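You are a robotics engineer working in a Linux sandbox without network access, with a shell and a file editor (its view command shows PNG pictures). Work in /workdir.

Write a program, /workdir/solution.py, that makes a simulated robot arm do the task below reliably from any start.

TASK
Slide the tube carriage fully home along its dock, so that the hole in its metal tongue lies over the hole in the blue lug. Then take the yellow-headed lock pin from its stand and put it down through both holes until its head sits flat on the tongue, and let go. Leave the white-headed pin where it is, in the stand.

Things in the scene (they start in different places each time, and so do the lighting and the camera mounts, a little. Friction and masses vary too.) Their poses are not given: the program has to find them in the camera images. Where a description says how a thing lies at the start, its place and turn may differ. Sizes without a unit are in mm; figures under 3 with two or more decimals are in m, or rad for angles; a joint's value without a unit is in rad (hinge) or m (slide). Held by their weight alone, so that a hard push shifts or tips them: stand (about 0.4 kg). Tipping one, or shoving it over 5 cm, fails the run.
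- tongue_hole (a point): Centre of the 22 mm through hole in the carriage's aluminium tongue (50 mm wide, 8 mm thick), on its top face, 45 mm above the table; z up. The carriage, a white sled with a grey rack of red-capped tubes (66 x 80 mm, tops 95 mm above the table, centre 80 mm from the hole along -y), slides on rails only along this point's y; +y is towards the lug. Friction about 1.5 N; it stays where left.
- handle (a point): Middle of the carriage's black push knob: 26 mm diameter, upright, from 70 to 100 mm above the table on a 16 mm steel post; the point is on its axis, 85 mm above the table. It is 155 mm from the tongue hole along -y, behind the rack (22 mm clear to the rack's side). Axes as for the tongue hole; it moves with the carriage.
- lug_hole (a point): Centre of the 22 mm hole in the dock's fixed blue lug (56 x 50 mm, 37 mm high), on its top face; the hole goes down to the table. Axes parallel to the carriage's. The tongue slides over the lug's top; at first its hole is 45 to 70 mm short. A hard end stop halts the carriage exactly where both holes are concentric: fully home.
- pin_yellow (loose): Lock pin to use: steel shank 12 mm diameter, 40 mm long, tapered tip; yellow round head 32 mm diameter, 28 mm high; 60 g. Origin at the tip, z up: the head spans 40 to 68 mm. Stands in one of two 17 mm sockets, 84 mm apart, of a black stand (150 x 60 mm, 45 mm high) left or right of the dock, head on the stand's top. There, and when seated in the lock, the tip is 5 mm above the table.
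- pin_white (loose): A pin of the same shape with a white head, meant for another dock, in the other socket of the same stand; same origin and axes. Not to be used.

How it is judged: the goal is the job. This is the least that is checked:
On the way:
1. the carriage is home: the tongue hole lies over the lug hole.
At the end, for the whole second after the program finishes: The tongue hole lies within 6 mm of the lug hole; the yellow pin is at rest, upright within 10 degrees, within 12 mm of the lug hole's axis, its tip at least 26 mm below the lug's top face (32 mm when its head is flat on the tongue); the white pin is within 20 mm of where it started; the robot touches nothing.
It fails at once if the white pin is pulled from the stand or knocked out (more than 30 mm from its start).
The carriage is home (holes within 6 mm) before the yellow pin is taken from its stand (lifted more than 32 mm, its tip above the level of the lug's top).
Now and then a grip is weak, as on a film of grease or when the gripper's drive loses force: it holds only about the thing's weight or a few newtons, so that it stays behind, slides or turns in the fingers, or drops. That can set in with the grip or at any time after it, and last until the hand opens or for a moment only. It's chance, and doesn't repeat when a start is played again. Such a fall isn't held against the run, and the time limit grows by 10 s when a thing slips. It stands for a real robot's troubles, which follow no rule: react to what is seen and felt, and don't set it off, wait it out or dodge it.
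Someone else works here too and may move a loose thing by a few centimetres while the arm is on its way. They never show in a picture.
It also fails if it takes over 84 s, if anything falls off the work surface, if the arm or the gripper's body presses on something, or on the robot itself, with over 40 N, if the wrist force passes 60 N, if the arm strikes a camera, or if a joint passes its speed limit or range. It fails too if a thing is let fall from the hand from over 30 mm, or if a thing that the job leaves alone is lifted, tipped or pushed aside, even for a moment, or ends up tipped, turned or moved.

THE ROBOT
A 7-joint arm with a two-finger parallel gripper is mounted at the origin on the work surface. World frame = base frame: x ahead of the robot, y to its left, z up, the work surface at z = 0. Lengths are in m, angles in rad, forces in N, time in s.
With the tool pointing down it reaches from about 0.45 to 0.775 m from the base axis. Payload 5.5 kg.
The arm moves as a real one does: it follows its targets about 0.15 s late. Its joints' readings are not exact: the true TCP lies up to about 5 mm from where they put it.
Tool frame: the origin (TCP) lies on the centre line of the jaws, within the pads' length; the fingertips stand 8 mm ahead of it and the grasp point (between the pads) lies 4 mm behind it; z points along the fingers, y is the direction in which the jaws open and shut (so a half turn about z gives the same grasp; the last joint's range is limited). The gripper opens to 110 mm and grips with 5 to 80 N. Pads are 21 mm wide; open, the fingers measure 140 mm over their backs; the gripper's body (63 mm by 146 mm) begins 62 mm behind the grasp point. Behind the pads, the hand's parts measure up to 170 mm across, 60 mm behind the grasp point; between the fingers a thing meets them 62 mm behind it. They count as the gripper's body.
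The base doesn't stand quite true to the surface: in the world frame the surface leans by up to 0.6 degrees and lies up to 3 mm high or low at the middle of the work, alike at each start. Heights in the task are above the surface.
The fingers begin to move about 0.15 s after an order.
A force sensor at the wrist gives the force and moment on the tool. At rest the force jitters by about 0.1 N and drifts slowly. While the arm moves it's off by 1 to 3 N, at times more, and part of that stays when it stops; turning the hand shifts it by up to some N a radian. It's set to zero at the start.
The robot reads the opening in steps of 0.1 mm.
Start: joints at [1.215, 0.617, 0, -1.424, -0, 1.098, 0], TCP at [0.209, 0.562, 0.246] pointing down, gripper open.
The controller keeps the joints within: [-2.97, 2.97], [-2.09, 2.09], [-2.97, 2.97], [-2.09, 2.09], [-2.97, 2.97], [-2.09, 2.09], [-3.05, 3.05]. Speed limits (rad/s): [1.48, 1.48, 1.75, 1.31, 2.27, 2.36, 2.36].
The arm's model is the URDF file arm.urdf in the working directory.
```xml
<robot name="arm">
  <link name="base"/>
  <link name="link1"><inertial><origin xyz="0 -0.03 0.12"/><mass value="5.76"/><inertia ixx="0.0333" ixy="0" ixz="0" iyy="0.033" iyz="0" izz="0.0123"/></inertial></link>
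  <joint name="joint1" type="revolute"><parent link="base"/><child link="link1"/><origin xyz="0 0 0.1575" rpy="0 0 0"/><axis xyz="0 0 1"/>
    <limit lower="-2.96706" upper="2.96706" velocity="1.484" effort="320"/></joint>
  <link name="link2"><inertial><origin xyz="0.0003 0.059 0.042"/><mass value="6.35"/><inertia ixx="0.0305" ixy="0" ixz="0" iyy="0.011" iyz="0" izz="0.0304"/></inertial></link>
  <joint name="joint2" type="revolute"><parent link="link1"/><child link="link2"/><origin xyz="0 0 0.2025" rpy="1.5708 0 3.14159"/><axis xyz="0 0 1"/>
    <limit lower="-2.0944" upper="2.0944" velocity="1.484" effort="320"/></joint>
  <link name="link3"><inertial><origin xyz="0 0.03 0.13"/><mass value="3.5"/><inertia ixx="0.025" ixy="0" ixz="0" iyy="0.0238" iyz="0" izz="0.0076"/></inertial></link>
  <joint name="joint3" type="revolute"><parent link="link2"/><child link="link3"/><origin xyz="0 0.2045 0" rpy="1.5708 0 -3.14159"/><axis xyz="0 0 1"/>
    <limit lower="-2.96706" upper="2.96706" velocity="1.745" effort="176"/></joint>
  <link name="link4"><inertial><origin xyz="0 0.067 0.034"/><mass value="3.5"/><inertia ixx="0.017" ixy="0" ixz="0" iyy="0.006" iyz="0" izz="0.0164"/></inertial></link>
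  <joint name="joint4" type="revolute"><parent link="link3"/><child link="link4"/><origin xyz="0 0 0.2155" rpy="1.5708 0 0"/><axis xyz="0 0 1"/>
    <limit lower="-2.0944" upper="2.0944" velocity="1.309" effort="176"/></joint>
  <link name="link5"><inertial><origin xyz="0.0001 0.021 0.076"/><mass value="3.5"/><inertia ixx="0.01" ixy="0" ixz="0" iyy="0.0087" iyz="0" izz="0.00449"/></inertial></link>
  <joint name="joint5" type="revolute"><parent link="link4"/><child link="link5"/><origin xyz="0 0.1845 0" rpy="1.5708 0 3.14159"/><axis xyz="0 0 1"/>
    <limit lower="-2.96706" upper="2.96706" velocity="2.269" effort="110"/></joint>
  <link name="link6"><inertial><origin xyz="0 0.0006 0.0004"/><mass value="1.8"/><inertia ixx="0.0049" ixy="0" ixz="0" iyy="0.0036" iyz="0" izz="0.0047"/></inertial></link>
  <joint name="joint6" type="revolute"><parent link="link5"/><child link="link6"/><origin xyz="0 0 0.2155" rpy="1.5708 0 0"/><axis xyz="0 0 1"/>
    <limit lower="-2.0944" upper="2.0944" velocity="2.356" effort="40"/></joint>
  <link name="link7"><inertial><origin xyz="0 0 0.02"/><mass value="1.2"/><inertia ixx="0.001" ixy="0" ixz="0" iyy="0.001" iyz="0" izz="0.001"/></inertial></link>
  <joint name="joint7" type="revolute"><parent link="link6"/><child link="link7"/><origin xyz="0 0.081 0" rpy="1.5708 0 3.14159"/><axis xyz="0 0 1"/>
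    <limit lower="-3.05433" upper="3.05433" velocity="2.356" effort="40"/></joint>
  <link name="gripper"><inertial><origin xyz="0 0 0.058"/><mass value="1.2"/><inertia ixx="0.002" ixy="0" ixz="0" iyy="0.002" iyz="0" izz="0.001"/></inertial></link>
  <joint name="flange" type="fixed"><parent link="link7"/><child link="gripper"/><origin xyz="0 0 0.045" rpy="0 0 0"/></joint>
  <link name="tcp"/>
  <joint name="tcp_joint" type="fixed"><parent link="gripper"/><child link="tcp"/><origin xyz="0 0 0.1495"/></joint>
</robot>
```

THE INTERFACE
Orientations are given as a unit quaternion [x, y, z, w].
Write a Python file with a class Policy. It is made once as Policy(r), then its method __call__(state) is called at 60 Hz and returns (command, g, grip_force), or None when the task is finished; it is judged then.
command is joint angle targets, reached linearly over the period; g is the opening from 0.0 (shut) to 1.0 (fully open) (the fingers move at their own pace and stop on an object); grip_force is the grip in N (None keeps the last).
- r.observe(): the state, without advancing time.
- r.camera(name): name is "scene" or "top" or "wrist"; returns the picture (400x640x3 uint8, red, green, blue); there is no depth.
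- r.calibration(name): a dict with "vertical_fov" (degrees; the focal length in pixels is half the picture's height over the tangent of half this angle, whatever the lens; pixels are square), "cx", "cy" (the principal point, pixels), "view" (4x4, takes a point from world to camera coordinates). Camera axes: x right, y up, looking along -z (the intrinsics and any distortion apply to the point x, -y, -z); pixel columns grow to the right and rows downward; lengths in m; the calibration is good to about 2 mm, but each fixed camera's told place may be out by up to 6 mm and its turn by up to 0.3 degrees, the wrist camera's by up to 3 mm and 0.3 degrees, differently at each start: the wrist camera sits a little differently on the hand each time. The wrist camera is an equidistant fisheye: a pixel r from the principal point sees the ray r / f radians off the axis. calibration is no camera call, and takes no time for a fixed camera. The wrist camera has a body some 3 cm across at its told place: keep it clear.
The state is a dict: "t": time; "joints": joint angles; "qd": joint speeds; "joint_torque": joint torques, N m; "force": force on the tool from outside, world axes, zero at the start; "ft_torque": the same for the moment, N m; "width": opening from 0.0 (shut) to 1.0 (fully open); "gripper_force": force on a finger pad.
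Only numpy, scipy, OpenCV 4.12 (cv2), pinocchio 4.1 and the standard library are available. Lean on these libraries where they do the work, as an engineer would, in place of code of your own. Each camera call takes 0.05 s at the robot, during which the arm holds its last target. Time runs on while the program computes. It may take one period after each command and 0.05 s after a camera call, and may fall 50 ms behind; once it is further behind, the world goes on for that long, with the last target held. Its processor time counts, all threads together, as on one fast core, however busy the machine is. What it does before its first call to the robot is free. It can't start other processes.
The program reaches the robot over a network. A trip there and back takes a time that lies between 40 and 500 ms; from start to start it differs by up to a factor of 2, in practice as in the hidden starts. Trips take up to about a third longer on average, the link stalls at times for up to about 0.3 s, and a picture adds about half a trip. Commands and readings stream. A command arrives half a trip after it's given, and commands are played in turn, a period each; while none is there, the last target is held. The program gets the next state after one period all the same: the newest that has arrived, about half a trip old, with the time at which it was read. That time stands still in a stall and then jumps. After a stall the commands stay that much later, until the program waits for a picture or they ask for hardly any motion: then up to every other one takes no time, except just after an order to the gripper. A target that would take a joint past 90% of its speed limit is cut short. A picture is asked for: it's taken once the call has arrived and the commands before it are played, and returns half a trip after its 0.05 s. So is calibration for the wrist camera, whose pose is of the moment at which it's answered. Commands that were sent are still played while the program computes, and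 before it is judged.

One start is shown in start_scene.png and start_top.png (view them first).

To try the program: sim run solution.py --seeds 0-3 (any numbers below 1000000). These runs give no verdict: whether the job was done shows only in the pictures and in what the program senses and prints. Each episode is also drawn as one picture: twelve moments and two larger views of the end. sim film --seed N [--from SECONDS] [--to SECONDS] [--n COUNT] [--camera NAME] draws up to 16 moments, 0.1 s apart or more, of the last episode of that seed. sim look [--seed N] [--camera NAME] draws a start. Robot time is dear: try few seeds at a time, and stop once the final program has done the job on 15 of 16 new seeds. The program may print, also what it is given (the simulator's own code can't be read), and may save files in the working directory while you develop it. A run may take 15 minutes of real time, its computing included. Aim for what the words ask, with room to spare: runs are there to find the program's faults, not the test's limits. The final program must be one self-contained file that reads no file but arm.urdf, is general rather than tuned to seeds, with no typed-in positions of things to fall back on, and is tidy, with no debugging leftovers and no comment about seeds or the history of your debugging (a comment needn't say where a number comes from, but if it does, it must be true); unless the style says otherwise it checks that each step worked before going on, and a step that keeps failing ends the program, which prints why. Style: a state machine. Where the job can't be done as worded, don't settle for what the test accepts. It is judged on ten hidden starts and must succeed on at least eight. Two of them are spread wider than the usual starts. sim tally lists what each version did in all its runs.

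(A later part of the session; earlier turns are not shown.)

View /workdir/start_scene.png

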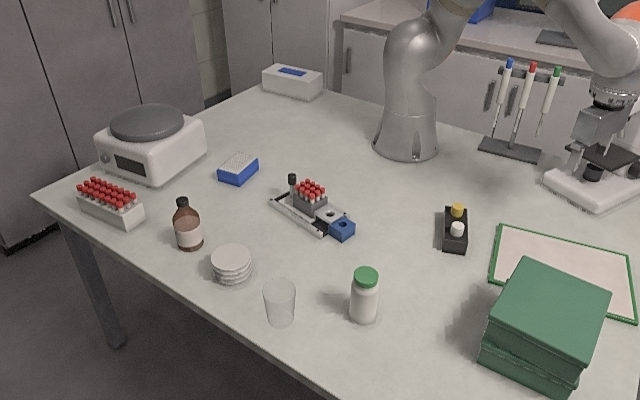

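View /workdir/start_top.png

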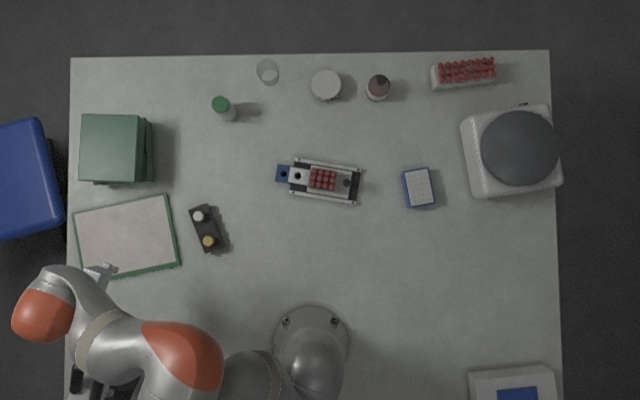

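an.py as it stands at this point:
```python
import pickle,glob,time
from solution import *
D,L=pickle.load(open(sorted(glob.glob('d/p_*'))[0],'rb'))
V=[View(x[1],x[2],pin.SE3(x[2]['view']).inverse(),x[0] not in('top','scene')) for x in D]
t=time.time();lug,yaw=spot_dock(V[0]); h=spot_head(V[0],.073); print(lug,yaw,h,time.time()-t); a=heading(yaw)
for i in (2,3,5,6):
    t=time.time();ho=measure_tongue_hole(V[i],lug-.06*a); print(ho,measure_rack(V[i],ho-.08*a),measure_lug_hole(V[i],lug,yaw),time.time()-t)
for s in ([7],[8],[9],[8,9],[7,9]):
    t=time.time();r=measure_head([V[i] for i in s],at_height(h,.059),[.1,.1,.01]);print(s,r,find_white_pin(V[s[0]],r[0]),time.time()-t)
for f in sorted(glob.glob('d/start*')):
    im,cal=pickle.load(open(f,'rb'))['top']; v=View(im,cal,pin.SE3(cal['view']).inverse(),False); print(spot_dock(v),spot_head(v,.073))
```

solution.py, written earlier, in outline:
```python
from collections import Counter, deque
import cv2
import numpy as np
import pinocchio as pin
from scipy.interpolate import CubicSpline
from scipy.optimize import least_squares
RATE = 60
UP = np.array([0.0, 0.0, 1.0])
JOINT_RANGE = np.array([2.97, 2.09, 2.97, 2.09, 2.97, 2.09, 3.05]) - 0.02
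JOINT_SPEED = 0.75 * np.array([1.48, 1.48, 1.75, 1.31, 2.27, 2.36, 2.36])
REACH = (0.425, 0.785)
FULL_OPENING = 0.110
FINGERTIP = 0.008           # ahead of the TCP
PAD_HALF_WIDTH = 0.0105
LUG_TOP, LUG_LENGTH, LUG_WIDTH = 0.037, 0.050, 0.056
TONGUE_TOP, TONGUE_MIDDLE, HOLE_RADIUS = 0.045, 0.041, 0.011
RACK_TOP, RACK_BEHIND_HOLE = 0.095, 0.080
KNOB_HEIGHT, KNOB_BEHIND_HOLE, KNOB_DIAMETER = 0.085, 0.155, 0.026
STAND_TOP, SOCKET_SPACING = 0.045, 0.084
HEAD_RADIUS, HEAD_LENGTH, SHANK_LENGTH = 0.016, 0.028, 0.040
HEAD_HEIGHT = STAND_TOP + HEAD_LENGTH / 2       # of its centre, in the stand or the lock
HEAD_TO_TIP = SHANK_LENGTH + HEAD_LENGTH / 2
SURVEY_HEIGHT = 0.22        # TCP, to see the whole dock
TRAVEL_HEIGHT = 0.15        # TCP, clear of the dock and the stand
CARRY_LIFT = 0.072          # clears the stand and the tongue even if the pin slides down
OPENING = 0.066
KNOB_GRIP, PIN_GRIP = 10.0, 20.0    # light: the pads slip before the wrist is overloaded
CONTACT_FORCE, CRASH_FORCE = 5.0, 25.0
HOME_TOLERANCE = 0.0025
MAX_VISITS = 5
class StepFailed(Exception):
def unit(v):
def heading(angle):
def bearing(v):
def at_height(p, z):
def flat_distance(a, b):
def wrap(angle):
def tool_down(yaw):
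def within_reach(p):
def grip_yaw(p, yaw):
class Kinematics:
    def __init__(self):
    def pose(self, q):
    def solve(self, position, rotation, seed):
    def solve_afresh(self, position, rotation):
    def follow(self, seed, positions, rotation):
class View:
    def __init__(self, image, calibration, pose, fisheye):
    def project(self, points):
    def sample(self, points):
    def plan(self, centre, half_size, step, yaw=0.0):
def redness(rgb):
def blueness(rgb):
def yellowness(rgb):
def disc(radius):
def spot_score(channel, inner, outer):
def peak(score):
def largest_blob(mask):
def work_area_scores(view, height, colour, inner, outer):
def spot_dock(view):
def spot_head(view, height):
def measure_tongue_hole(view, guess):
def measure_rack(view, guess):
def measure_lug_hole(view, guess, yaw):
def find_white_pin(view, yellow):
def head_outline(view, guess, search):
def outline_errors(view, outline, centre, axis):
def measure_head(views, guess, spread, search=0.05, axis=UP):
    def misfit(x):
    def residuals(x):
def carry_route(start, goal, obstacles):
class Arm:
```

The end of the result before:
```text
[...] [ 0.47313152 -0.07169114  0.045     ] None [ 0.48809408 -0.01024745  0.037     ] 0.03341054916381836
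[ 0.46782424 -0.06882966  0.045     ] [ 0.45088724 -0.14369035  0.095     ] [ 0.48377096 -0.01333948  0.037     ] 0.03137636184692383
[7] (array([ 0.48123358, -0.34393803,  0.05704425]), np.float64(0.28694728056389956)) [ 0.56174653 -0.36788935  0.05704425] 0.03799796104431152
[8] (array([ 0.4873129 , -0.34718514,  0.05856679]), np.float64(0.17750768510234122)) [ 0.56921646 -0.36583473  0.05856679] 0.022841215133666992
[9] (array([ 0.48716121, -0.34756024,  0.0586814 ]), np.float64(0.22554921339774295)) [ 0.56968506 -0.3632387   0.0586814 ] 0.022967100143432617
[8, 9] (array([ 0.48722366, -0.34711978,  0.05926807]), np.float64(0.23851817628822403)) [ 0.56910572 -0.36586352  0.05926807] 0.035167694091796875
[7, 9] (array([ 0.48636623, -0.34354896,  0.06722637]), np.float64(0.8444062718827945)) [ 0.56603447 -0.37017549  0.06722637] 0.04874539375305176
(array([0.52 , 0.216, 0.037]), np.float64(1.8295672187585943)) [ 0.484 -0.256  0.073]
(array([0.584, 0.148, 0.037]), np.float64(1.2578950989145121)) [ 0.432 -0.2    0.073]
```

```bash
cd /workdir; cat solution.py rec.txt > dev.py; sim run dev.py --seeds 0-2
```

```text
seed 0: ran (30.32 s, 0.08 s of it while the program computed)
  peaks (forces smoothed over 0.04 s; joint_speed as a share of its limit): {'wrist_N': 24.45, 'joint_speed': 0.74}
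  printed:
      0.1 s  survey
      0.1 s  calibrate_camera
      6.6 s    mount error [-2.3  0.5] mm
      6.6 s  measure_dock
      7.3 s    66.5 mm short, aside -0.0, rack 78.7
      7.3 s  grip_knob
     10.4 s  slide
     14.6 s    stop felt True at 0.8, 6.7 N
     15.1 s  check_home
     16.7 s    the holes are 1.0 mm apart
     16.7 s  locate_pin
     18.8 s    first [ 0.43606595 -0.20412632  0.05900827] 0.23
     20.1 s    both [ 0.43622834 -0.20412767  0.06071642] 0.39
     20.1 s    white [ 0.51957234 -0.21460516  0.06071642]
     20.1 s  grip_pin
     22.5 s    between fingers [ 0.2 -0.6 -0.1] 0.58
     23.5 s    width 0.0315 [-0.18597851  0.22795127  0.20827432]
     23.5 s  lift_pin
     25.0 s    held [-0.  -0.6  1.3] was [ 0. -0.  2.] 1.64 20.0
     25.0 s  carry_pin
     28.6 s    the pin was dropped
     28.6 s  search_pin
     28.6 s  giving up: lost
    d/r_213873587.pkl
seed 1: ran (42.37 s, 0.08 s of it while the program computed)
  peaks (forces smoothed over 0.04 s; joint_speed as a share of its limit): {'wrist_N': 38.73, 'joint_speed': 0.74}
  printed:
      0.1 s  survey
      0.2 s  calibrate_camera
      6.6 s    mount error [-1.9 -1.9] mm
      6.6 s  measure_dock
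      7.5 s    63.3 mm short, aside 0.0, rack 78.1
      7.5 s  grip_knob
     11.0 s  slide
     15.1 s    stop felt True at 0.0, 7.7 N
     15.7 s  check_home
     17.3 s    the holes are 0.9 mm apart
     17.3 s  locate_pin
     19.8 s    first [ 0.48847126 -0.26845761  0.05914955] 0.22
     21.3 s    both [ 0.48846958 -0.26824456  0.06086617] 0.27
     21.3 s    white [ 0.4057388  -0.28279166  0.06086617]
     21.3 s  grip_pin
     24.0 s    between fingers [ 0.3 -0.2 -0.1] 0.45
     25.2 s    width 0.0315 [0.83612165 0.96969979 0.258368  ]
     25.2 s  lift_pin
     26.7 s    held [ 0.1 -0.4  2. ] was [ 0. -0.  2.] 1.11 20.0
     26.7 s  carry_pin
     30.8 s    held [ 0.1 -0.8  2.5] was [ 0.1 -0.4  2. ] 1.88 20.0
     30.8 s  insert_pin
     36.6 s    early False felt True above -4.2 [-0.67893245 -0.30875652  4.8830929 ]
     37.2 s  check_lock
     38.9 s    first [0.52615544 0.21085943 0.06039563] 0.40
     40.4 s    both [0.52685654 0.21042825 0.05703005] 0.41
     40.4 s    off [ 0.5  0.3 -3.8]
     40.4 s  done: the carriage is home and the yellow pin is seated
    d/r_213892111.pkl
seed 2: ran (36.68 s, 0.08 s of it while the program computed)
  peaks (forces smoothed over 0.04 s; joint_speed as a share of its limit): {'wrist_N': 41.64, 'joint_speed': 0.74}
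  printed:
      0.1 s  survey
      0.1 s  calibrate_camera
      6.6 s    mount error [-2.8  1.5] mm
      6.6 s  measure_dock
      7.3 s    57.3 mm short, aside -0.1, rack 78.7
      7.3 s  grip_knob
     10.3 s  slide
     13.0 s    stop felt True at 0.2, 6.8 N
     13.5 s  check_home
     15.1 s    the holes are 0.2 mm apart
     15.1 s  locate_pin
     17.0 s    first [ 0.486406   -0.34325732  0.05890141] 0.30
     18.3 s    both [ 0.4864014  -0.34321156  0.06039754] 0.29
     18.3 s    white [ 0.56629468 -0.36915504  0.06039754]
     18.3 s  grip_pin
     20.7 s    between fingers [-0.1 -0.5 -0.1] 0.39
     21.6 s    width 0.0315 [-0.16115042  0.09207323  0.54106578]
     21.6 s  lift_pin
     23.1 s    held [ 0.1 -0.3  1.7] was [ 0. -0.  2.] 0.55 20.0
     23.1 s  carry_pin
     26.4 s    held [ 0.2 -0.3  1.8] was [ 0.1 -0.3  1.7] 0.96 20.0
     26.4 s  insert_pin
     31.4 s    early False felt True above -2.7 [-0.56573958 -0.01628302  5.29025526]
     31.9 s  check_lock
     33.6 s    first [ 0.48562859 -0.01082127  0.05978781] 0.50
     35.0 s    both [ 0.48581849 -0.01166817  0.05679133] 0.40
     35.0 s    off [ 0.3 -0.1 -3.6]
     35.0 s  done: the carriage is home and the yellow pin is seated
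    d/r_213884615.pkl
seed 0 drawn, picture: /workdir/pics/film_8_0.png
seed 1 drawn, picture: /workdir/pics/film_8_1.png
seed 2 drawn, picture: /workdir/pics/film_8_2.png
3 run
```

```bash
cd /workdir; cat > show.py <<'E'
import pickle,sys,cv2,numpy as np
P,L=pickle.load(open(sys.argv[1],'rb')); k=int(sys.argv[2]) if len(sys.argv)>2 else 0
I=[cv2.putText(np.ascontiguousarray(p[1][...,::-1]),'%d t=%.1f'%(i,p[5]),(5,20),0,.7,(0,255,255),2) for i,p in enumerate(P)][k:][:12]
while len(I)%3: I.append(I[0]*0)
cv2.imwrite('m.png',np.vstack([np.hstack(I[i:i+3]) for i in range(0,len(I),3)]))
E
cat > log.py <<'E'
import pickle,sys,numpy as np
from solution import Kinematics
np.set_printoptions(precision=1,suppress=True,linewidth=150)
K=Kinematics(); P,L=pickle.load(open(sys.argv[1],'rb')); a,b=map(float,sys.argv[2:4]); n=int(sys.argv[4]) if len(sys.argv)>4 else 4
for st,q,o in [l for l in L if a<=l[0]['t']<=b][::n]: print('%.2f'%st['t'],K.pose(q).translation*1000,K.pose(np.array(st['joints'])).translation*1000,st['force'],'w %.1f/%.0f gf %.1f'%(st['width']*110,o*1000,st['gripper_force']))
E
python3 show.py d/r_213873587.pkl 4; python3 log.py d/r_213884615.pkl 10 13.6; python3 log.py d/r_213884615.pkl 30 32;  python3 log.py d/r_213873587.pkl 25 29 12
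```

View /workdir/m.png

View /workdir/pics/film_8_2.png

```text
10.00 [ 433.9 -217.7   87. ] [ 433.9 -217.7   87. ] [0.  0.  0.2] w 63.0/0 gf 0.0
10.07 [ 433.9 -217.7   87. ] [ 433.9 -217.7   87. ] [-0.  -0.1  0.2] w 43.2/0 gf 0.0
10.12 [ 433.9 -217.7   87. ] [ 433.5 -217.5   86.9] [-24.9   5.8  12.1] w 25.8/0 gf 10.4
10.19 [ 433.9 -217.7   87. ] [ 433.2 -217.5   86.9] [-8.5  2.1  7.1] w 25.8/0 gf 10.0
10.26 [ 433.9 -217.7   87. ] [ 433.2 -217.5   86.9] [-8.5  2.1  7.1] w 25.8/0 gf 10.0
10.32 [ 433.9 -217.6   87. ] [ 433.2 -217.5   86.9] [-8.4  2.2  7. ] w 25.8/0 gf 10.0
10.39 [ 434.1 -216.8   87. ] [ 433.2 -217.5   86.9] [-8.5  2.3  7.1] w 25.8/0 gf 10.0
10.46 [ 434.5 -215.2   87. ] [ 433.2 -217.5   86.9] [-8.5  2.1  7.1] w 25.8/0 gf 10.0
10.53 [ 435. -213.   87.] [ 433.2 -217.5   86.9] [-8.5  2.2  6.9] w 25.8/0 gf 10.0
10.60 [ 435.8 -210.1   87. ] [ 433.3 -217.4   86.9] [-9.   0.3  6.8] w 25.8/0 gf 10.0
10.67 [ 436.6 -206.6   87. ] [ 433.4 -216.9   86.9] [-8.5  0.3  6. ] w 25.8/0 gf 10.0
10.73 [ 437.6 -202.7   87. ] [ 433.6 -215.8   86.9] [-8.6  0.1  5.7] w 25.8/0 gf 10.0
10.80 [ 438.7 -198.5   87. ] [ 434.1 -214.1   86.9] [-8.4 -0.2  5.1] w 25.8/0 gf 10.0
10.86 [ 439.8 -194.1   87. ] [ 434.6 -212.    86.9] [-8.3 -0.3  4.3] w 25.8/0 gf 10.0
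10.93 [ 440.9 -189.6   87. ] [ 435.5 -208.7   86.9] [-7.7 -0.4  2.6] w 25.8/0 gf 10.0
11.00 [ 442.1 -185.1   87. ] [ 436.4 -205.1   86.9] [-7.1 -0.4  1. ] w 25.8/0 gf 10.0
11.07 [ 443.1 -180.9   87. ] [ 437.4 -201.2   86.8] [-7.  -0.6 -0.3] w 25.8/0 gf 10.0
11.12 [ 444.1 -177.    87. ] [ 438.3 -197.6   86.8] [-6.3 -0.4 -1.8] w 25.8/0 gf 10.0
11.20 [ 445.  -173.5   87. ] [ 439.6 -192.7   86.8] [-5.3 -0.4 -3.8] w 25.8/0 gf 10.0
11.26 [ 445.7 -170.6   87. ] [ 440.5 -188.8   86.8] [-4.7 -0.7 -5.7] w 25.8/0 gf 10.0
11.33 [ 446.3 -168.4   87. ] [ 441.8 -184.    86.7] [-4.6 -0.9 -8.1] w 25.8/0 gf 10.0
11.39 [ 446.6 -166.8   87. ] [ 442.7 -180.4   86.7] [-3.9 -1.2 -9.1] w 25.8/0 gf 10.0
11.47 [ 446.8 -166.1   87. ] [ 443.7 -176.2   86.7] [ -2.9  -0.9 -10.6] w 25.8/0 gf 10.0
11.53 [ 446.9 -166.    87. ] [ 444.6 -173.    86.7] [ -2.4  -0.9 -12.1] w 25.8/0 gf 10.0
11.59 [ 446.9 -166.    87. ] [ 445.2 -170.7   86.7] [ -2.1  -0.8 -12.8] w 25.8/0 gf 10.0
11.67 [ 446.9 -166.    87. ] [ 445.7 -168.4   86.7] [ -1.8  -0.9 -13.7] w 25.8/0 gf 10.0
11.73 [ 446.9 -166.    87. ] [ 446.1 -167.1   86.7] [ -1.5  -0.9 -13.9] w 25.8/0 gf 10.0
11.79 [ 446.9 -166.    87. ] [ 446.2 -166.5   86.6] [ -1.4  -1.1 -13.9] w 25.8/0 gf 10.0
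11.86 [ 446.9 -165.7   87. ] [ 446.3 -166.1   86.6] [ -1.4  -1.4 -14.2] w 25.8/0 gf 10.0
11.93 [ 447.  -165.4   87. ] [ 446.3 -166.    86.6] [ -1.4  -1.3 -13.8] w 25.8/0 gf 10.0
11.99 [ 447.1 -165.1   87. ] [ 446.4 -165.9   86.6] [ -1.6  -1.4 -13.8] w 25.8/0 gf 10.0
12.07 [ 447.2 -164.8   87. ] [ 446.4 -165.9   86.6] [ -1.5  -1.6 -14.1] w 25.8/0 gf 10.0
12.12 [ 447.2 -164.4   87. ] [ 446.4 -165.8   86.7] [ -1.4  -1.5 -14.2] w 25.8/0 gf 10.0
12.20 [ 447.3 -164.1   87. ] [ 446.5 -165.5   86.6] [ -1.5  -1.5 -14.2] w 25.8/0 gf 10.0
12.26 [ 447.4 -163.8   87. ] [ 446.5 -165.3   86.6] [ -1.3  -1.6 -14.3] w 25.8/0 gf 10.0
12.32 [ 447.5 -163.5   87. ] [ 446.6 -164.9   86.6] [ -1.3  -1.5 -14.5] w 25.8/0 gf 10.0
12.39 [ 447.6 -163.1   87. ] [ 446.7 -164.6   86.6] [ -1.3  -1.5 -14.6] w 25.8/0 gf 10.0
12.47 [ 447.6 -162.8   87. ] [ 446.8 -164.3   86.6] [ -1.2  -1.7 -14.9] w 25.8/0 gf 10.0
12.53 [ 447.7 -162.5   87. ] [ 446.9 -163.9   86.6] [ -1.2  -1.6 -15.1] w 25.8/0 gf 10.0
12.59 [ 447.8 -162.2   87. ] [ 446.9 -163.7   86.6] [ -1.2  -1.7 -15.3] w 25.8/0 gf 10.0
12.66 [ 447.9 -161.8   87. ] [ 447.  -163.3   86.6] [ -1.1  -1.6 -15.2] w 25.8/0 gf 10.0
12.73 [ 448.  -161.5   87. ] [ 447.1 -163.    86.6] [ -1.   -1.7 -15.4] w 25.8/0 gf 10.0
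12.79 [ 448.1 -161.2   87. ] [ 447.2 -162.7   86.6] [ -1.   -1.6 -15.5] w 25.8/0 gf 10.0
12.86 [ 448.1 -160.9   87. ] [ 447.3 -162.4   86.6] [ -1.   -1.6 -15.8] w 25.8/0 gf 10.0
12.93 [ 448.2 -160.6   87. ] [ 447.3 -162.1   86.6] [ -1.   -1.6 -15.8] w 25.8/0 gf 10.0
13.00 [ 448.3 -160.2   87. ] [ 447.4 -161.8   86.6] [ -2.2  -6.2 -15.6] w 25.8/0 gf 10.0
13.07 [ 448.3 -160.1   87. ] [ 447.4 -161.7   86.6] [ -3.5 -10.  -15.7] w 25.8/66 gf 10.0
13.13 [ 448.3 -160.1   87. ] [ 447.5 -161.6   86.7] [ -4.9 -13.2 -13. ] w 25.8/66 gf 10.0
13.19 [ 448.3 -160.1   87. ] [ 447.5 -161.5   86.7] [ -6.4 -15.4 -10.1] w 25.8/66 gf 10.0
13.27 [ 448.3 -160.1   87. ] [ 447.6 -161.3   86.8] [ -7.7 -16.3  -6.7] w 25.8/66 gf 10.0
13.33 [ 448.3 -160.1   87. ] [ 447.6 -161.2   86.8] [ -8.2 -16.7  -5.4] w 25.8/66 gf 10.0
13.40 [ 448.3 -160.1   87. ] [ 448.1 -160.5   86.9] [0.5 0.4 0.3] w 37.2/66 gf 0.0
13.47 [ 448.3 -160.1   87. ] [ 448.3 -160.2   87. ] [-0.1 -0.1  0. ] w 57.4/66 gf 0.0
13.53 [ 448.3 -160.1   88. ] [ 448.3 -160.2   87. ] [-0.  -0.2  0.1] w 63.5/66 gf 0.0
13.60 [ 448.3 -160.1   92.2] [ 448.3 -160.2   87. ] [-0.2 -0.3  0.2] w 65.5/66 gf 0.0
30.02 [485.2 -11.3  65. ] [485.2 -11.3  66.5] [-0.4 -0.2 -0.5] w 31.5/0 gf 20.0
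30.07 [485.2 -11.3  64.7] [485.2 -11.3  66.3] [-0.  -0.3 -0.7] w 31.5/0 gf 20.0
30.15 [485.2 -11.3  64.3] [485.2 -11.3  65.9] [-0.1  0.  -0.5] w 31.5/0 gf 20.0
30.22 [485.2 -11.3  64. ] [485.2 -11.3  65.6] [-0.2  0.1 -0.6] w 31.5/0 gf 20.0
30.27 [485.2 -11.3  63.7] [485.2 -11.3  65.3] [-0.1 -0.2 -0.5] w 31.5/0 gf 20.0
30.34 [485.2 -11.3  63.3] [485.2 -11.3  64.9] [-0.  -0.1 -0.4] w 31.5/0 gf 20.0
30.42 [485.2 -11.3  63. ] [485.2 -11.3  64.6] [ 0.   0.1 -0.7] w 31.5/0 gf 20.0
30.48 [485.2 -11.3  62.7] [485.2 -11.3  64.2] [-0.1 -0.2 -0.4] w 31.5/0 gf 20.0
30.54 [485.2 -11.3  62.4] [485.2 -11.3  63.9] [-0.   0.1 -0.9] w 31.5/0 gf 20.0
30.61 [485.2 -11.3  62. ] [485.2 -11.3  63.6] [-0.   0.1 -0.6] w 31.5/0 gf 20.0
30.68 [485.2 -11.3  61.7] [485.2 -11.3  63.2] [-0.2 -0.  -0.4] w 31.5/0 gf 20.0
30.74 [485.2 -11.3  61.4] [485.2 -11.3  62.9] [ 0.  -0.  -0.8] w 31.5/0 gf 20.0
30.81 [485.2 -11.3  61. ] [485.2 -11.3  62.6] [ 0.  -0.1 -0.7] w 31.5/0 gf 20.0
30.88 [485.2 -11.3  60.7] [485.2 -11.3  62.3] [-0.  -0.  -0.5] w 31.5/0 gf 20.0
30.95 [485.2 -11.3  60.4] [485.2 -11.3  61.9] [-0.  -0.1 -0.7] w 31.5/0 gf 20.0
31.01 [485.2 -11.3  60. ] [485.2 -11.3  61.6] [-0.1 -0.1 -0.4] w 31.5/0 gf 20.0
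31.07 [485.2 -11.3  59.7] [485.2 -11.3  61.3] [ 0.1 -0.1 -0.6] w 31.5/0 gf 20.0
31.15 [485.2 -11.3  59.4] [485.2 -11.3  60.9] [ 0.   0.1 -0.6] w 31.5/0 gf 20.0
31.22 [485.2 -11.3  59. ] [485.2 -11.3  60.6] [-0.1 -0.1 -0.7] w 31.5/0 gf 20.0
31.28 [485.2 -11.3  58.7] [485.2 -11.3  60.3] [ 0.1 -0.1 -0.8] w 31.5/0 gf 20.0
31.35 [485.2 -11.3  58.4] [485.2 -11.3  59.9] [-0.  -0.2 -0.7] w 31.5/0 gf 20.0
31.41 [485.2 -11.3  58. ] [485.2 -11.3  59.6] [-0.5 -0.2  1.6] w 31.5/0 gf 20.0
31.48 [485.2 -11.3  58. ] [485.3 -11.3  59.4] [-3.3  0.1 17.7] w 31.5/66 gf 20.0
31.55 [485.2 -11.3  58. ] [485.4 -11.3  59.3] [-5.6  0.4 29.4] w 31.5/66 gf 20.0
31.61 [485.2 -11.3  58. ] [485.4 -11.3  59.2] [-6.6  0.5 37.2] w 31.5/66 gf 20.0
31.68 [485.2 -11.3  58. ] [485.5 -11.3  59. ] [-7.   0.2 38.4] w 31.5/66 gf 20.0
31.75 [485.2 -11.3  58. ] [485.5 -11.3  58.8] [-6.5  0.4 38.8] w 31.5/66 gf 20.0
31.81 [485.2 -11.3  58. ] [485.4 -11.3  58.3] [-0.6 -0.1 -0.3] w 40.6/66 gf 0.0
31.88 [485.2 -11.3  58. ] [485.2 -11.3  58.1] [-0.1  0.1 -0.1] w 58.7/66 gf 0.0
31.94 [485.2 -11.3  59.7] [485.2 -11.3  58. ] [0.  0.2 0.1] w 64.2/66 gf 0.0
25.01 [ 436.2 -204.   134.7] [ 436.2 -204.1  134.5] [-0.4  0.1 -0.7] w 31.5/0 gf 20.0
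25.52 [ 434.9 -190.5  134.7] [ 436.2 -204.1  134.7] [-0.1  0.1 -1. ] w 31.5/0 gf 20.0
25.73 [ 431.8 -155.4  134.7] [ 435.8 -200.4  134.7] [-0.5 -1.2 -0.5] w 31.5/0 gf 20.0
25.93 [ 428.2 -103.6  134.7] [ 433.9 -178.8  134.7] [-0.2 -1.3 -0.8] w 31.5/0 gf 20.0
26.12 [426.  -41.7 134.7] [ 430.9 -137.6  134.7] [ 0.4 -1.3 -0.3] w 31.5/0 gf 20.0
26.32 [427.2  22.5 134.7] [428.2 -84.6 134.7] [-0.3 -0.8 -1. ] w 31.5/0 gf 20.0
26.52 [433.3  81.5 134.7] [427.3 -19.4 134.7] [-0.2  0.8 -1.2] w 31.5/0 gf 20.0
26.73 [445.4 129.5 134.7] [430.   42.9 134.7] [-1.   0.  -0.6] w 31.5/0 gf 20.0
26.92 [463.4 162.8 134.7] [437.5  96.  134.7] [-0.6  1.2 -1. ] w 31.5/0 gf 20.0
26.92 [486.1 180.6 134.7] [437.5  96.  134.7] [-0.6  1.2 -1. ] w 31.5/0 gf 20.0
27.32 [511.5 184.6 134.7] [454.5 149.2 134.7] [-1.4 -1.6 -0.9] w 31.5/0 gf 20.0
27.52 [536.9 178.8 134.7] [470.6 169.1 134.7] [-0.3  0.9 -0.6] w 31.5/0 gf 20.0
27.73 [559.2 168.3 134.7] [493.9 181.9 134.7] [-0.7  0.9 -1.1] w 31.5/0 gf 20.0
27.93 [575.6 158.  134.7] [519.3 183.  134.7] [-0.2  0.1 -0.9] w 31.5/0 gf 20.0
28.12 [584.  152.  134.7] [543.8 175.7 134.7] [ 0.1  0.8 -0.6] w 31.5/0 gf 20.0
28.32 [584.8 151.4 134.7] [564.3 165.1 134.7] [ 0.1  0.2 -0.6] w 31.5/0 gf 20.0
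28.52 [584.8 151.4 134.7] [578.3 156.  134.7] [ 0.1 -0.4 -0.9] w 31.5/0 gf 20.0
```

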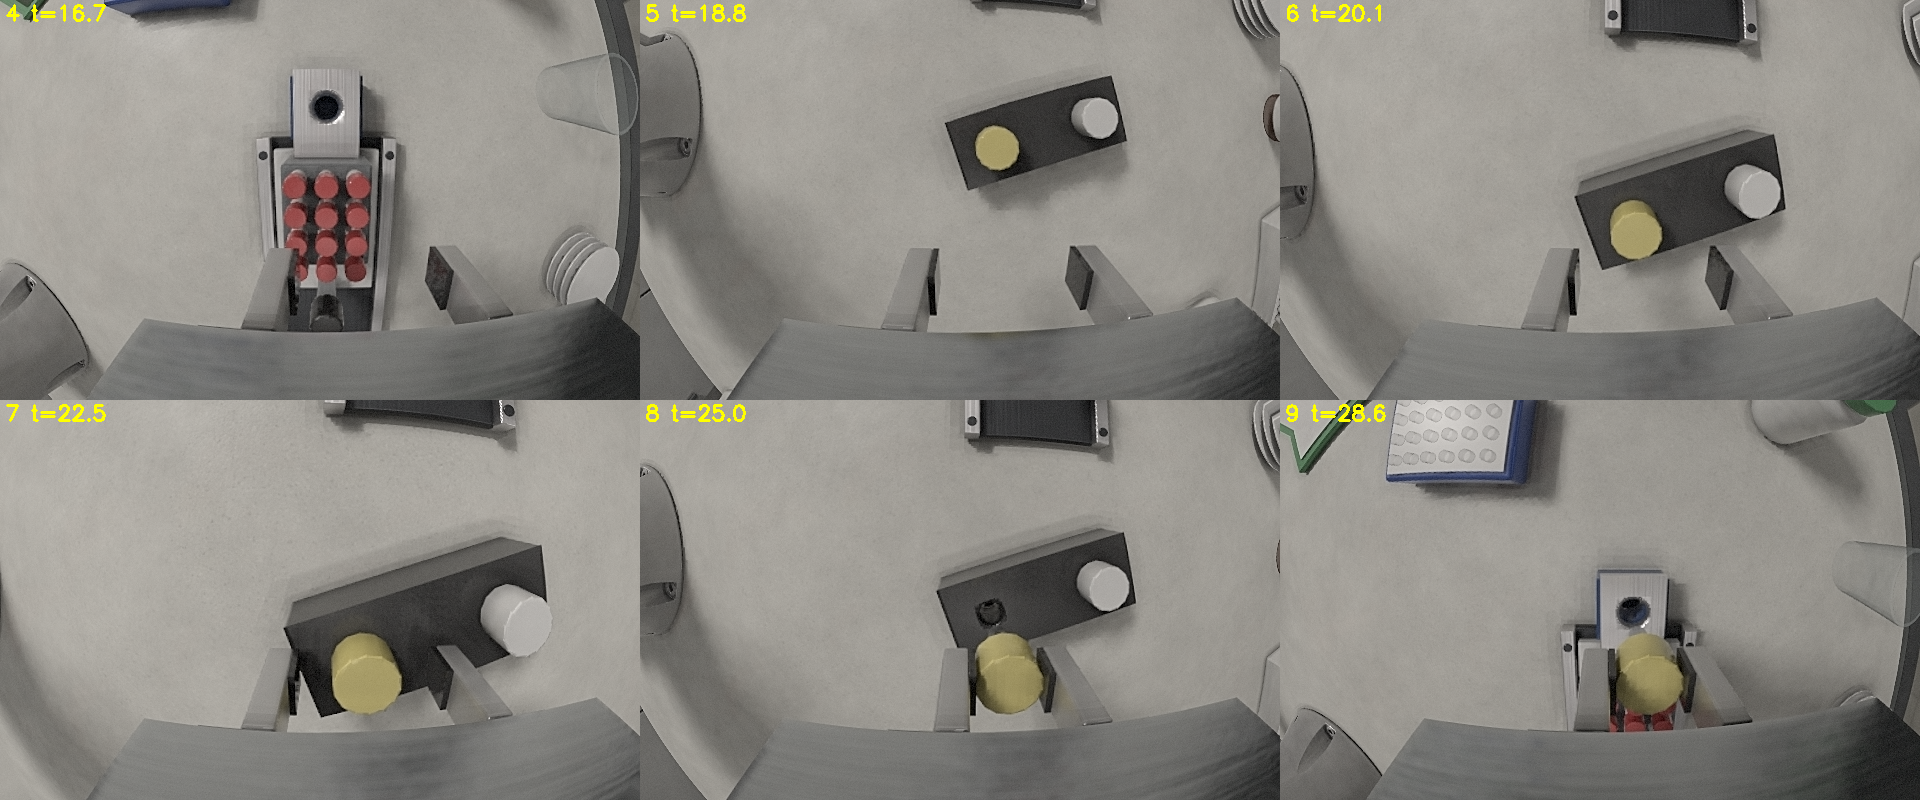

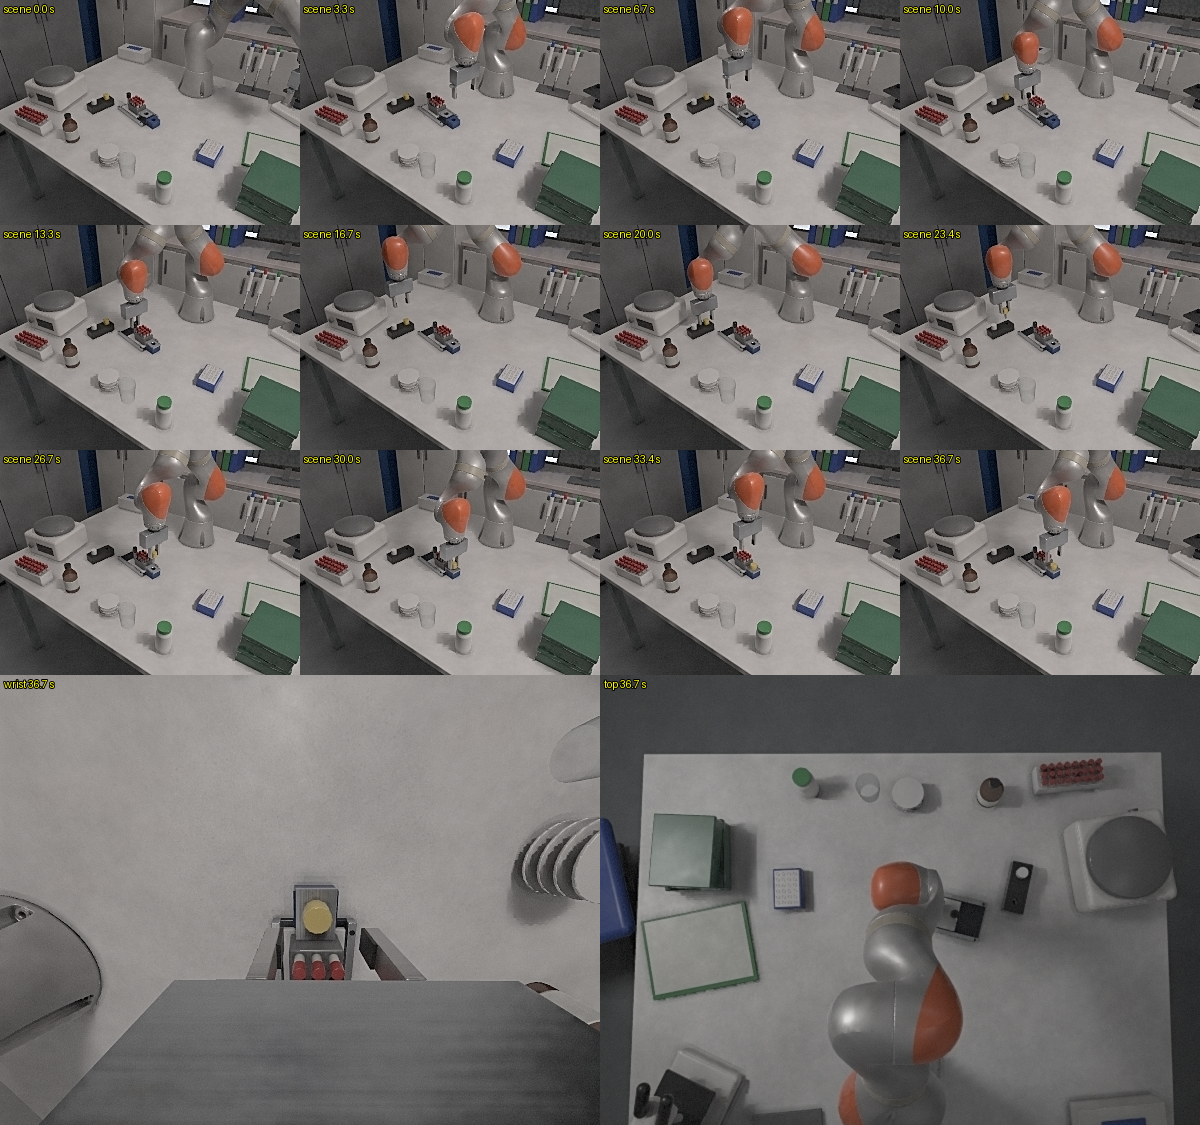

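```bash
cd /workdir; cat > an.py <<'E'
import pickle,glob,time
from solution import *
R=[]
for f in ('d/r_213873587.pkl','d/r_213892111.pkl','d/r_213884615.pkl'):
    P,L=pickle.load(open(f,'rb')); row=[]
    for i in (8,9):
        p=P[i]; v=View(p[1],p[2],pin.SE3(p[3]),True); g=pin.SE3(p[4]).act(np.array([0,0,.002]))
        o=head_outline(v,g,.02)
        a=cv2.resize(p[1][210:340,305:435,::-1],None,fx=3.5,fy=3.5,interpolation=cv2.INTER_CUBIC)
        y=cv2.resize(np.clip(yellowness(v.image)[210:340,305:435]*500,0,255).astype('u1'),None,fx=3.5,fy=3.5)
        for q in o: cv2.circle(a,tuple(((q-[305,210]+.5)*3.5).astype(int)),1,(0,0,255),-1)
        row+=[a,np.dstack([y]*3)]
    R.append(np.hstack(row))
cv2.imwrite('m.png',np.vstack(R))
E
python3 an.py
```

View /workdir/m.png

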